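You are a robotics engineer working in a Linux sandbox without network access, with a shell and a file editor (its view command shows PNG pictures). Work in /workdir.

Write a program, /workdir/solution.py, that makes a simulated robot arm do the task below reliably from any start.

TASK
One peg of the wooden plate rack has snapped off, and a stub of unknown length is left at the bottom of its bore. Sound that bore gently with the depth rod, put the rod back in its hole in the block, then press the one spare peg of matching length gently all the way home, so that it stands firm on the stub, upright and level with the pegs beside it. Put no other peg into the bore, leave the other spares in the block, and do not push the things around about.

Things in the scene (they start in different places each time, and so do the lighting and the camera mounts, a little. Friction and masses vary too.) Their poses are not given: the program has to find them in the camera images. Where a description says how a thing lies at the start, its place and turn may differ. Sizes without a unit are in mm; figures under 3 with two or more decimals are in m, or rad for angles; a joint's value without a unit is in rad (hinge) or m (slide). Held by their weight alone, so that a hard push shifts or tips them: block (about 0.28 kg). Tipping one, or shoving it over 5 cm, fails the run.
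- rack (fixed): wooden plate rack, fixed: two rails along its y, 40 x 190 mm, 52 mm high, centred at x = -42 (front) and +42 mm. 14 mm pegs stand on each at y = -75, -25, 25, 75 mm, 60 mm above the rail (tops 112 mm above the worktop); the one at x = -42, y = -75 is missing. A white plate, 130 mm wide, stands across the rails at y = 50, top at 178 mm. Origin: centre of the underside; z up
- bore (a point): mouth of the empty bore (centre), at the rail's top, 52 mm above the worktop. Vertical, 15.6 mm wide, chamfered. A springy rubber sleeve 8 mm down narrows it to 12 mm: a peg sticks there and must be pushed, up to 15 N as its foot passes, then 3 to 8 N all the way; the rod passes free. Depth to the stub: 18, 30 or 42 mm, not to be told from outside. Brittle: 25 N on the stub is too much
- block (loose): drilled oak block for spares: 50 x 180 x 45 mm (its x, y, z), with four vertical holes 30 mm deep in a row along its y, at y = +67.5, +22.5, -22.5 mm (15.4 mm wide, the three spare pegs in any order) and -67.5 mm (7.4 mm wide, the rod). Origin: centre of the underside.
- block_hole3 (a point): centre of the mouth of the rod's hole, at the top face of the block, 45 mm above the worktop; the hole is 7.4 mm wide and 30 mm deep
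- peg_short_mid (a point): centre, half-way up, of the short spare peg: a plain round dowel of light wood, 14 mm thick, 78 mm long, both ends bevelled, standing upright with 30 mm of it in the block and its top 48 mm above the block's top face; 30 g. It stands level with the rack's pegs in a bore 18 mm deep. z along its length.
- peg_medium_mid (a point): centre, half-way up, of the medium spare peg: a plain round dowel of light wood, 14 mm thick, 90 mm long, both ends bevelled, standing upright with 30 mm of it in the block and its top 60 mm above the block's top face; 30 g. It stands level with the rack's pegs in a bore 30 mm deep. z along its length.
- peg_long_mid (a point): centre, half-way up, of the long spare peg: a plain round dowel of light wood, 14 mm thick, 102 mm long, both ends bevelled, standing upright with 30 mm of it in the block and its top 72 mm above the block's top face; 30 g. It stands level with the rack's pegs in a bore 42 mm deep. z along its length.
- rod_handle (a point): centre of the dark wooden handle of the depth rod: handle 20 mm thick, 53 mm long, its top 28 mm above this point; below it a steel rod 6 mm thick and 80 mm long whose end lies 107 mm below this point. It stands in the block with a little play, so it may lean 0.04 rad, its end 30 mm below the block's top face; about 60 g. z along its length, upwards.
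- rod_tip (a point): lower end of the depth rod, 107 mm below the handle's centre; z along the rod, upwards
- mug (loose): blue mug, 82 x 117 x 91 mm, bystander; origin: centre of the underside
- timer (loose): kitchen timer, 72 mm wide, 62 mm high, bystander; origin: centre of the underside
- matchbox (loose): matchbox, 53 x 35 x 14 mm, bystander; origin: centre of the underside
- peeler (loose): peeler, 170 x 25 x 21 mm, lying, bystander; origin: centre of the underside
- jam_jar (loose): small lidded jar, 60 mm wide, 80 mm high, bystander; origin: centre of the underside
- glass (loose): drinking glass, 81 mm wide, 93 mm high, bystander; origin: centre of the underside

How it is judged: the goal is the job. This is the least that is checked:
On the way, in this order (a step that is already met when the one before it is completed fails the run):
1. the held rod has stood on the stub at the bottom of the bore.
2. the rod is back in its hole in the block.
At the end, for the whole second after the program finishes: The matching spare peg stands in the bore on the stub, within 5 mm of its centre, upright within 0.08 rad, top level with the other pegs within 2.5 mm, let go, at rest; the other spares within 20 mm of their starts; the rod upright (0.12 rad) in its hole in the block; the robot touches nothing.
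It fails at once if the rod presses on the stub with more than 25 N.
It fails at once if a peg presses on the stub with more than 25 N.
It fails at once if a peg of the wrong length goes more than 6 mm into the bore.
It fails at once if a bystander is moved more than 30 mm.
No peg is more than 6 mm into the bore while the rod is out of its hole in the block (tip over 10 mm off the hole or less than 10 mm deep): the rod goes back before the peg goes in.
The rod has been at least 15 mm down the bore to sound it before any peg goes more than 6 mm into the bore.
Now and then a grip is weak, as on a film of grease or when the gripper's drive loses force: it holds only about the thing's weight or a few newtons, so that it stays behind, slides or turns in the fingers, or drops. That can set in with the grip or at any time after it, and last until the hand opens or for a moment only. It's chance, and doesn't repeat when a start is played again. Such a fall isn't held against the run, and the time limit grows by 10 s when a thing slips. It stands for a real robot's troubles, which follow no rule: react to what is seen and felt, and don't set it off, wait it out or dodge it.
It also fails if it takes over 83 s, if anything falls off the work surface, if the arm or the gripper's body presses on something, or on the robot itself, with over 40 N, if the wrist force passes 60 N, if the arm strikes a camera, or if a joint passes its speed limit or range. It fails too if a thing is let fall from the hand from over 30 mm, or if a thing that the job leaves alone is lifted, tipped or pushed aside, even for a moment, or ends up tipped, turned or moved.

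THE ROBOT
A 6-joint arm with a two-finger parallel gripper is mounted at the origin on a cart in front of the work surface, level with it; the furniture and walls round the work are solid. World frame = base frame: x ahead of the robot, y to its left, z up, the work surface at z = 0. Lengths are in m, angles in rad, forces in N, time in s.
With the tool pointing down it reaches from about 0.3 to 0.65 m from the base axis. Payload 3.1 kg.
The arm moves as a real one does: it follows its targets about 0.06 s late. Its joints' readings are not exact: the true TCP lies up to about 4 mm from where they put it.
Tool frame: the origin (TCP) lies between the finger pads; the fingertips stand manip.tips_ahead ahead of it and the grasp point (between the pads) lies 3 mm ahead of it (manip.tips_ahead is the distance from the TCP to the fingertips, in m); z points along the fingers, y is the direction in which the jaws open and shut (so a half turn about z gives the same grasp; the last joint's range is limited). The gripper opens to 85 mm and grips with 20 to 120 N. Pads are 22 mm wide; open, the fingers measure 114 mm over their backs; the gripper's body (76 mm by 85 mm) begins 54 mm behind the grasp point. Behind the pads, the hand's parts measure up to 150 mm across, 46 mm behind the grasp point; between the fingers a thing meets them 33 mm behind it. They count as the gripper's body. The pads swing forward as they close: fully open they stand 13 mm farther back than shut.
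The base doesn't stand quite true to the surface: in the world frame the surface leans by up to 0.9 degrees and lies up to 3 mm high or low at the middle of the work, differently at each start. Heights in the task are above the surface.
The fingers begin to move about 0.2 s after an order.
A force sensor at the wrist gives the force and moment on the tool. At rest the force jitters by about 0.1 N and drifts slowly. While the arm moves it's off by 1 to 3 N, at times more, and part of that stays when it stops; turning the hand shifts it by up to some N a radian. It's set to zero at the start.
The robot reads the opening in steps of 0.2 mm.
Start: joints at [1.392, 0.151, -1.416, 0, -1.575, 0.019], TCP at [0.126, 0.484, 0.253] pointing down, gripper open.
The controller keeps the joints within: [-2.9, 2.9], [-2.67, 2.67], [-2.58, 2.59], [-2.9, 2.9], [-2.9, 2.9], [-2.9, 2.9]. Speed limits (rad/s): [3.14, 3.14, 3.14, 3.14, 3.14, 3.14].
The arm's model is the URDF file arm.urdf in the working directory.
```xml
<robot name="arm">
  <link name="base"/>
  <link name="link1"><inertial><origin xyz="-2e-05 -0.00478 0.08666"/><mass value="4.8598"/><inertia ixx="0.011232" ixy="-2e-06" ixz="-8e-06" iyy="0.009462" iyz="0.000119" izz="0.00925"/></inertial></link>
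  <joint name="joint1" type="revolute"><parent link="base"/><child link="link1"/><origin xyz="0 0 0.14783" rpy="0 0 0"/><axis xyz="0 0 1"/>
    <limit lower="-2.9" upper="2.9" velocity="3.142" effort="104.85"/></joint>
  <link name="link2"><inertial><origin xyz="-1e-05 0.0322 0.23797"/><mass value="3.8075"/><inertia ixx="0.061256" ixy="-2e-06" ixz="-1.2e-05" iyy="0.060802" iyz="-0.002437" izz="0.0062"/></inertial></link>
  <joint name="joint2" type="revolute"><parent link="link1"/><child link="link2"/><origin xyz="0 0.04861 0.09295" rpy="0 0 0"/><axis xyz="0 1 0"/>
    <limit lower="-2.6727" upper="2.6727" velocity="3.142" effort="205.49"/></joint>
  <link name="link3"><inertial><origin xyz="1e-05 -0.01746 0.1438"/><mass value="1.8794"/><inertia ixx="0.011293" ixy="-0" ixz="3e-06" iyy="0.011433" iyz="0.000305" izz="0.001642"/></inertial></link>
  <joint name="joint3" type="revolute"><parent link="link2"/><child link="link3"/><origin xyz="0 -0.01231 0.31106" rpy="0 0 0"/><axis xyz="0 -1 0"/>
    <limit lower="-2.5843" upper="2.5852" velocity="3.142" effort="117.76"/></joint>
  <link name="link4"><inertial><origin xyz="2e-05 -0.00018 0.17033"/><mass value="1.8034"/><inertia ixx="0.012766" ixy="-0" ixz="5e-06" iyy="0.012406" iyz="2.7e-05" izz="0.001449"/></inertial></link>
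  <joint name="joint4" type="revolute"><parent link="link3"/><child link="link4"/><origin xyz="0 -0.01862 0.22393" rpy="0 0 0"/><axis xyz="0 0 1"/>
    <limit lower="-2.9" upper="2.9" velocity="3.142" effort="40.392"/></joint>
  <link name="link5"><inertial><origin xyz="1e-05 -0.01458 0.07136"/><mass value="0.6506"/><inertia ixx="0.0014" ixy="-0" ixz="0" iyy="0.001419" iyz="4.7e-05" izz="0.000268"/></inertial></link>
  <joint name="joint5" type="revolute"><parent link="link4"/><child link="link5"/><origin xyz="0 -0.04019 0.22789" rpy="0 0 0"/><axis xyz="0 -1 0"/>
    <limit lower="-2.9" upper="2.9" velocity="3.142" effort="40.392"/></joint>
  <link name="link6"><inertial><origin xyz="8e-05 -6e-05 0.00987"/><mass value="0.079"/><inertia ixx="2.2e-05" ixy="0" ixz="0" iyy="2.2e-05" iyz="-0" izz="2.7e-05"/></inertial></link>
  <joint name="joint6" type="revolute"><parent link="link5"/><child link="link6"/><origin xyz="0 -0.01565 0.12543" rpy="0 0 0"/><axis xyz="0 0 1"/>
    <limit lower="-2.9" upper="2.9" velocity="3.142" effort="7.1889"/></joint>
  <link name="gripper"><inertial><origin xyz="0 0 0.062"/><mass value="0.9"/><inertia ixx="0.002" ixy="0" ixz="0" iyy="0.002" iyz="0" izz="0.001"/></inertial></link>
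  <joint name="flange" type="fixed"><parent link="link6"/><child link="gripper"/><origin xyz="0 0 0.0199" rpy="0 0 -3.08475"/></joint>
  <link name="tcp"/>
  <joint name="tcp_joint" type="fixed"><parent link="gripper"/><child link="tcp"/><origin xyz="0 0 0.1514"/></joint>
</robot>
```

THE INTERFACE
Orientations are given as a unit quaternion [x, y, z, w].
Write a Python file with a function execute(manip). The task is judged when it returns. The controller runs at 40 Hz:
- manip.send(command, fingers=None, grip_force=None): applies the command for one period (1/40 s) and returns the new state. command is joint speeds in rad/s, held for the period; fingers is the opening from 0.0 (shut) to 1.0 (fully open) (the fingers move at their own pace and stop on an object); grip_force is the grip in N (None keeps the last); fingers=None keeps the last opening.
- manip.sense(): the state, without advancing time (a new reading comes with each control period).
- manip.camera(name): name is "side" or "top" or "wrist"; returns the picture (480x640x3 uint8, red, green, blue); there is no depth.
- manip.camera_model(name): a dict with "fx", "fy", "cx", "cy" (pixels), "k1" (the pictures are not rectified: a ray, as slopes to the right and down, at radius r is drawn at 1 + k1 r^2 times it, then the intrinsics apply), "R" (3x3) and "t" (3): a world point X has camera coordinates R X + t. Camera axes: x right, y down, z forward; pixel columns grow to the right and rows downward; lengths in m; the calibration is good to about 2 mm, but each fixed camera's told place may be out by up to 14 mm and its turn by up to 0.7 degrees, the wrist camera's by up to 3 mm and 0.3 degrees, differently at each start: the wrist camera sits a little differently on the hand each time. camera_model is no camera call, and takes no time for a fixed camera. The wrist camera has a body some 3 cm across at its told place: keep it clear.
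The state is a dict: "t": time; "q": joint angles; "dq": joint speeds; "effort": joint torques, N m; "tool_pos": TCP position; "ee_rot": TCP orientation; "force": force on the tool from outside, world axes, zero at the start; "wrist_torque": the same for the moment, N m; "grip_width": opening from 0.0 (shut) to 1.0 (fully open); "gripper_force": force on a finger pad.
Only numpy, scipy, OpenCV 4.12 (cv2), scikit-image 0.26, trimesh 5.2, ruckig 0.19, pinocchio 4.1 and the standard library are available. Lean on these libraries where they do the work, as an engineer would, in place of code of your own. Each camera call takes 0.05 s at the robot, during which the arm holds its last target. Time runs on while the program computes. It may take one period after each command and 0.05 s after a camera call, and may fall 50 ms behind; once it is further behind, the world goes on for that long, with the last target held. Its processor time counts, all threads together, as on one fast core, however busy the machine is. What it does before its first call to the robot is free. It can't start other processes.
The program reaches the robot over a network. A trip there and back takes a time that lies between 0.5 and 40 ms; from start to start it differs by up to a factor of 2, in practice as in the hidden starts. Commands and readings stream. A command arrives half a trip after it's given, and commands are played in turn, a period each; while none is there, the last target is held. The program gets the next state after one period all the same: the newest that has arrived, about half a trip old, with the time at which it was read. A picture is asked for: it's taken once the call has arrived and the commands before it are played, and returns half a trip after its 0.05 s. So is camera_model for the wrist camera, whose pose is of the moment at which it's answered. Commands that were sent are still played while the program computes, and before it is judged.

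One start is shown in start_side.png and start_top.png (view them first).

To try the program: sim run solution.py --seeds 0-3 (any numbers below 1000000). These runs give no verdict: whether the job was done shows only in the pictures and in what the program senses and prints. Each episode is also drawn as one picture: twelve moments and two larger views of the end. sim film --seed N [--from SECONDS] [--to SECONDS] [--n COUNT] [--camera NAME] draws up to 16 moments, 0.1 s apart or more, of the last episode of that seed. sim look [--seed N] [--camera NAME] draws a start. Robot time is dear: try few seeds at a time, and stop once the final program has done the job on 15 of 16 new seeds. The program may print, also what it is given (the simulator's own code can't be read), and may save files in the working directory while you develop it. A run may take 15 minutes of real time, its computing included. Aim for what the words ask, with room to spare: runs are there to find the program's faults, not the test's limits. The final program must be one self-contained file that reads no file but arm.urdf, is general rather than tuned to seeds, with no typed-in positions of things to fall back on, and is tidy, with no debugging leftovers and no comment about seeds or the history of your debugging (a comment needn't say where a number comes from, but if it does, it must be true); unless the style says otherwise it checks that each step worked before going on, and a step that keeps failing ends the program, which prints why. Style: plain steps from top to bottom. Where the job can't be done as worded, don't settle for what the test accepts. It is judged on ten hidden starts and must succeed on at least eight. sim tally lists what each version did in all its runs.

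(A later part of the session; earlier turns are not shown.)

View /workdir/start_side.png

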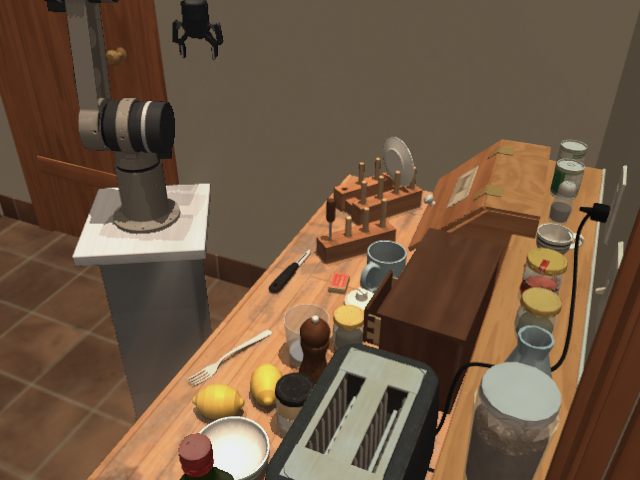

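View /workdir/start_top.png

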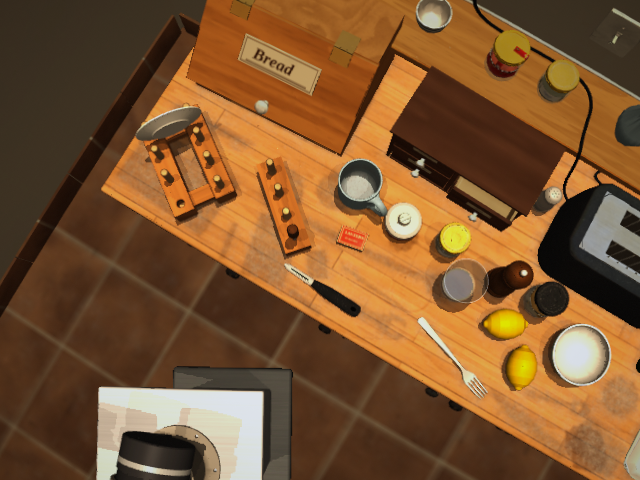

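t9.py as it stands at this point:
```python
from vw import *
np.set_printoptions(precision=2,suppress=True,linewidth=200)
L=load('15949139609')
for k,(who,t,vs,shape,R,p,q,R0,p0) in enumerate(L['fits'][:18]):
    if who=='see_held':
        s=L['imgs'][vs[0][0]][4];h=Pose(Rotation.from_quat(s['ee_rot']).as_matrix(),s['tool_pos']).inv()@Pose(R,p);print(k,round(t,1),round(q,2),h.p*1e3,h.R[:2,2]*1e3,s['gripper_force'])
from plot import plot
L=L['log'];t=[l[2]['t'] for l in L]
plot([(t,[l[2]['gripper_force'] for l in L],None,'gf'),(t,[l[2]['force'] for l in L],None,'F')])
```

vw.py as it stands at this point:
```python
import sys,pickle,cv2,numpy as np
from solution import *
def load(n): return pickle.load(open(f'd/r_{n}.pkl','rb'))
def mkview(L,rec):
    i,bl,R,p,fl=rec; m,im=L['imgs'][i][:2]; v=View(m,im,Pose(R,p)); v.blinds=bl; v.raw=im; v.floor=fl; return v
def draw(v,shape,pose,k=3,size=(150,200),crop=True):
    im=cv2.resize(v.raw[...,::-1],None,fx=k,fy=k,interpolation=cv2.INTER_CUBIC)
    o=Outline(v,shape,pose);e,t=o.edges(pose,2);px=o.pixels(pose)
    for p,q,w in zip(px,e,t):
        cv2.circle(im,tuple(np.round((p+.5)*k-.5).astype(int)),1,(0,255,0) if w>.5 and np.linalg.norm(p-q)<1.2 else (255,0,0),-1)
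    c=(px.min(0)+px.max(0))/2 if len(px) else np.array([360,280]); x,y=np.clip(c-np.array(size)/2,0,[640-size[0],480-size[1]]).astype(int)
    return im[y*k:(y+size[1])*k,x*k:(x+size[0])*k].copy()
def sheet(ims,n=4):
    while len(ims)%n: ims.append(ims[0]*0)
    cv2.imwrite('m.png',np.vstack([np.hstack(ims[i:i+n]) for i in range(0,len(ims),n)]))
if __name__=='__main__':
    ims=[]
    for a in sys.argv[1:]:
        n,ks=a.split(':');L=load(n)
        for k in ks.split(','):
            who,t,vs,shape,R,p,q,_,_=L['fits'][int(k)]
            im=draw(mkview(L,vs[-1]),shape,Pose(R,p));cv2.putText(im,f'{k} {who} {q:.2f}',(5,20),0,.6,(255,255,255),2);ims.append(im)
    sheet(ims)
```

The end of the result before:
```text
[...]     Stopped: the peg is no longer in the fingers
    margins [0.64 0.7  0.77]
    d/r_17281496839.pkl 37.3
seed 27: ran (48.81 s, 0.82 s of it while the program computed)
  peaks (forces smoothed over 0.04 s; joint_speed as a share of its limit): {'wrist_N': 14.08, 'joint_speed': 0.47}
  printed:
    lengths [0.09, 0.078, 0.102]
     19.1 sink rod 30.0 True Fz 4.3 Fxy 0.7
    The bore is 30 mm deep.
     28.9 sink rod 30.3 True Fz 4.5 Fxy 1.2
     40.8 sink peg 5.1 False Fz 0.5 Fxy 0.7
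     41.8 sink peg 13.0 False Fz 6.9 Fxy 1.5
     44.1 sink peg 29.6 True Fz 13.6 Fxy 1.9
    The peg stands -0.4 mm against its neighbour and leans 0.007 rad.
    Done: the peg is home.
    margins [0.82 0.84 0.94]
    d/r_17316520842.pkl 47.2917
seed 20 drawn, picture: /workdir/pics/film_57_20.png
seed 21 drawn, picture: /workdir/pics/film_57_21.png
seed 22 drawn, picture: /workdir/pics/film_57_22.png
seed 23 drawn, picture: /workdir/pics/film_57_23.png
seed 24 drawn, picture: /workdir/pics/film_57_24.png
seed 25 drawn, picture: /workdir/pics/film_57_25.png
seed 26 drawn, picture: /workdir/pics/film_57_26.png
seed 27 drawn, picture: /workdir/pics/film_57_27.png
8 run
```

```bash
cd /workdir; cat > t9.py <<'E'
from vw import *
ims=[]
for n,ks in (('17343792717',(28,29,31)),('17281496839',(30,33)),('17157725353',(36,)),('17188792559',(30,))):
  for k in ks:
    L=load(n);who,t,vs,shape,R,p,q,_,_=L['fits'][k]
    im=draw(mkview(L,vs[0]),shape,Pose(R,p),k=3,size=(150,290));cv2.putText(im,f'{k} {who} {q:.2f}',(5,20),0,.6,(255,255,255),2);ims.append(im)
sheet(ims);cv2.imwrite('m0.png',cv2.imread('m.png'))
ims=[];L=load('17185734765')
for who,t,vs,shape,R,p,q,_,_ in L['fits'][-4:]:
    print(who,q)
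    for r in vs: ims.append(draw(mkview(L,r),shape,Pose(R,p),k=5,size=(90,100)))
sheet(ims)
E
python t9.py
```

View /workdir/m0.png

View /workdir/m.png

```text
see_standing 0.6388837185295874
see_standing 0.7012267285040346
see_standing 0.6034472733736038
see_standing 0.7032225170670006
```

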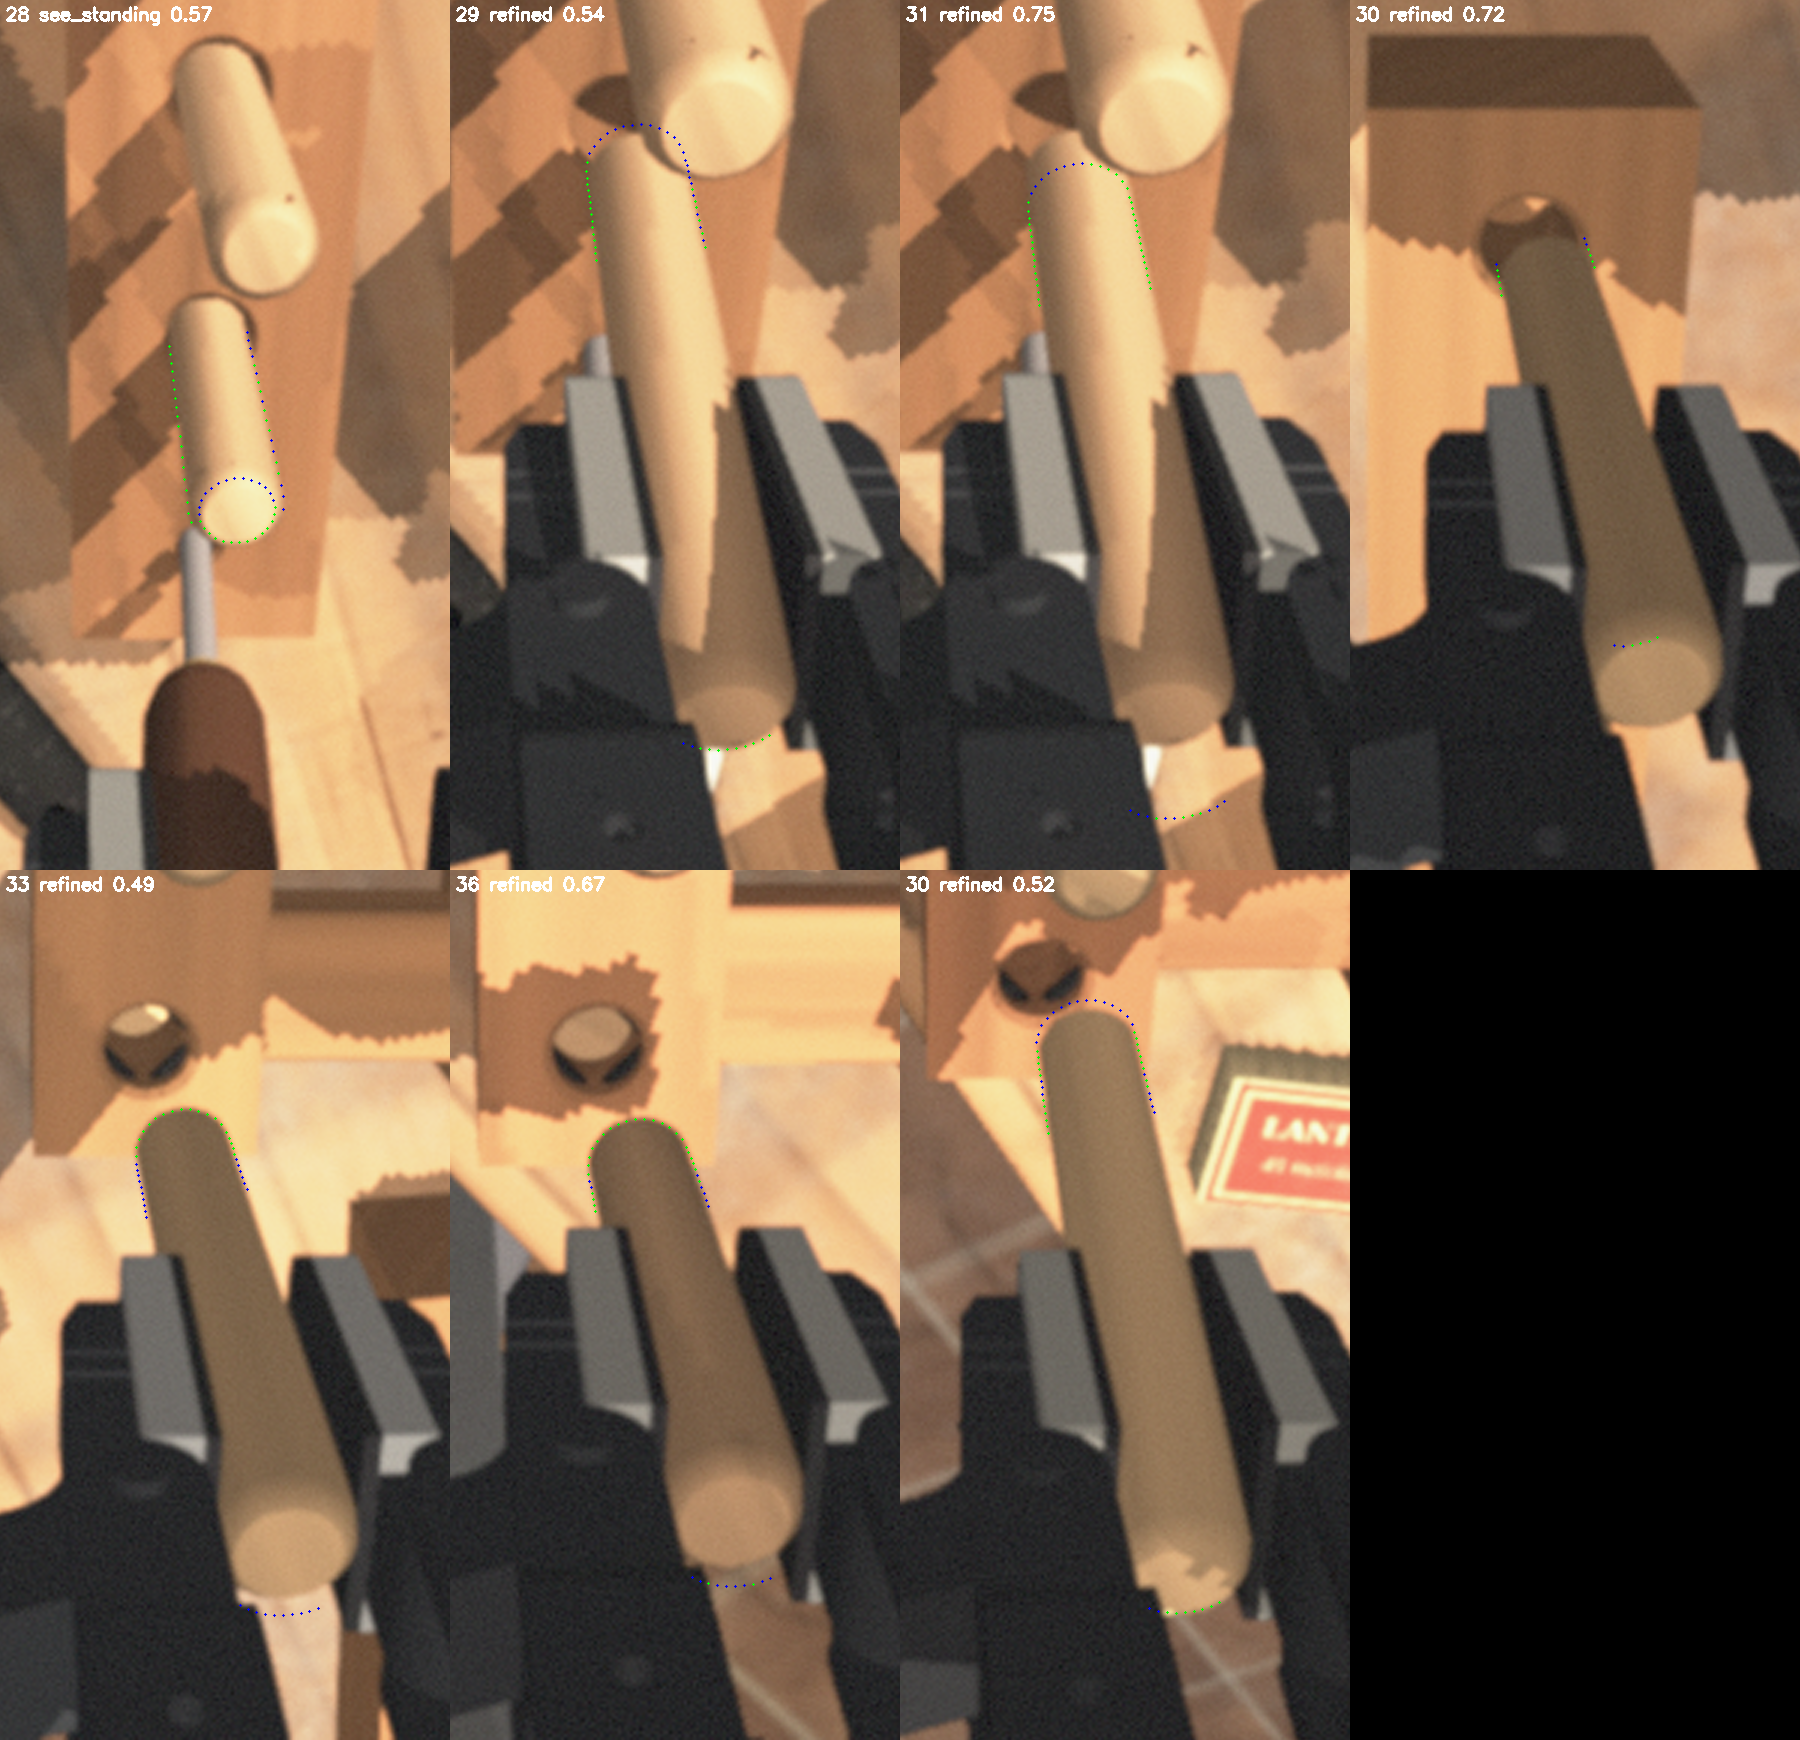

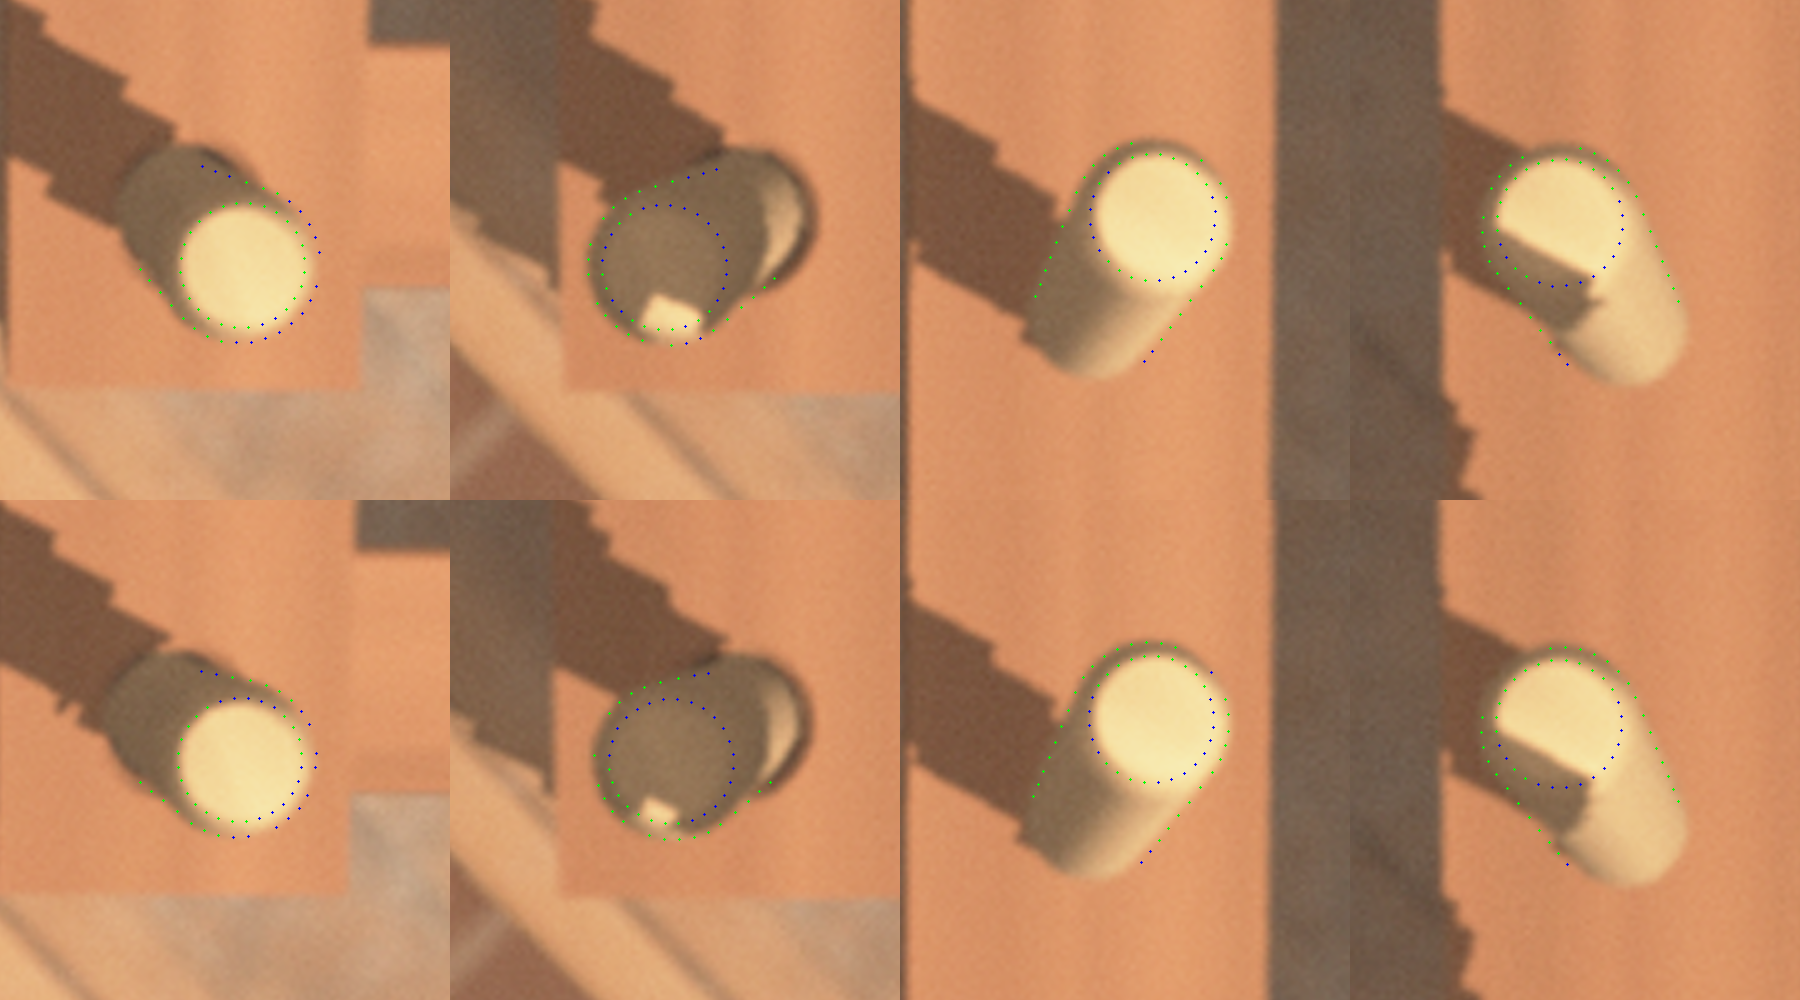

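```bash
cd /workdir; cat > t15.py <<'E'
from vw import *
np.set_printoptions(precision=2,suppress=True,linewidth=220)
for n in ('17281496839','17157725353','17185734765','17188792559','17271889237'):
    L=load(n);P=[]
    for who,t,vs,shape,R,p,q,_,_ in L['fits']:
        if who in('refresh','survey_rack') and len(shape)>5:
            for r in vs:
                v=mkview(L,r);pts=box(np.r_[np.arange(-.058,-.051,.001),np.arange(-.033,-.026,.001)],np.arange(-.06,.0,.001),[.052])
                px=v.pixels(v.pose.inv()@Pose(R,p)@pts).round().astype(int);px=px[(px[:,1]>0)&(px[:,1]<300)]
                P.append(cv2.blur(v.raw,(3,3))[px[:,1],px[:,0]])
    P=np.vstack(P).astype(float);print(n)
    for g in range(50,240,12):
        k=abs(P[:,1]-g)<4
        if k.sum()>40: m=np.median(P[k],0);print('  ',m,(m[1:]/m[:2]),k.sum())
E
python t15.py
```

```text
17281496839
   [143.5 101.   69. ] [0.7  0.68] 58
   [160. 113.  77.] [0.71 0.68] 259
   [175. 123.  85.] [0.7  0.69] 686
   [186. 133.  91.] [0.72 0.68] 64
   [228. 169. 116.] [0.74 0.69] 48
   [240. 182. 121.] [0.76 0.66] 408
   [246. 205. 137.] [0.83 0.67] 226
   [247. 217. 146.] [0.88 0.67] 253
   [245. 230. 169.] [0.94 0.73] 58
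17157725353
   [150. 101.  70.] [0.67 0.69] 54
   [160. 108.  75.] [0.68 0.69] 143
   [178. 120.  83.] [0.67 0.69] 227
   [219.  158.5 109. ] [0.72 0.69] 46
   [236.5 172.  116. ] [0.73 0.67] 96
   [243. 183. 123.] [0.75 0.67] 599
   [245. 194. 131.] [0.79 0.68] 364
   [247. 206. 139.] [0.83 0.67] 491
   [247. 216. 147.] [0.87 0.68] 805
17185734765
   [125.  88.  65.] [0.7  0.74] 406
   [154. 121.  89.] [0.79 0.74] 99
   [201.5 136.   96. ] [0.67 0.71] 124
   [218. 147. 102.] [0.67 0.69] 807
   [228. 158. 111.] [0.69 0.7 ] 554
   [244. 217. 156.] [0.89 0.72] 49
   [247. 231. 172.] [0.94 0.74] 129
17188792559
   [132.  88.  61.] [0.67 0.69] 335
   [145.  97.  68.] [0.67 0.7 ] 997
   [169. 112.  77.] [0.66 0.69] 221
   [184. 121.  84.] [0.66 0.69] 784
   [184.5 135.   95.5] [0.73 0.71] 46
   [221. 147. 100.] [0.67 0.68] 454
   [229. 157. 107.] [0.69 0.68] 198
   [239.  170.5 116. ] [0.71 0.68] 66
   [243. 182. 123.] [0.75 0.68] 72
   [239. 207. 148.] [0.87 0.71] 47
17271889237
   [120.  85.  59.] [0.71 0.69] 67
   [160.  110.5  76. ] [0.69 0.69] 150
   [173. 120.  85.] [0.69 0.71] 53
   [190. 133.  91.] [0.7  0.68] 44
   [204.5 146.   99. ] [0.71 0.68] 90
   [226. 160. 108.] [0.71 0.68] 273
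   [233. 169. 113.] [0.73 0.67] 808
   [240. 182. 122.] [0.76 0.67] 331
   [244. 194. 129.] [0.8  0.66] 513
   [245. 205. 136.] [0.84 0.66] 256
   [235. 229. 166.] [0.97 0.72] 59
```

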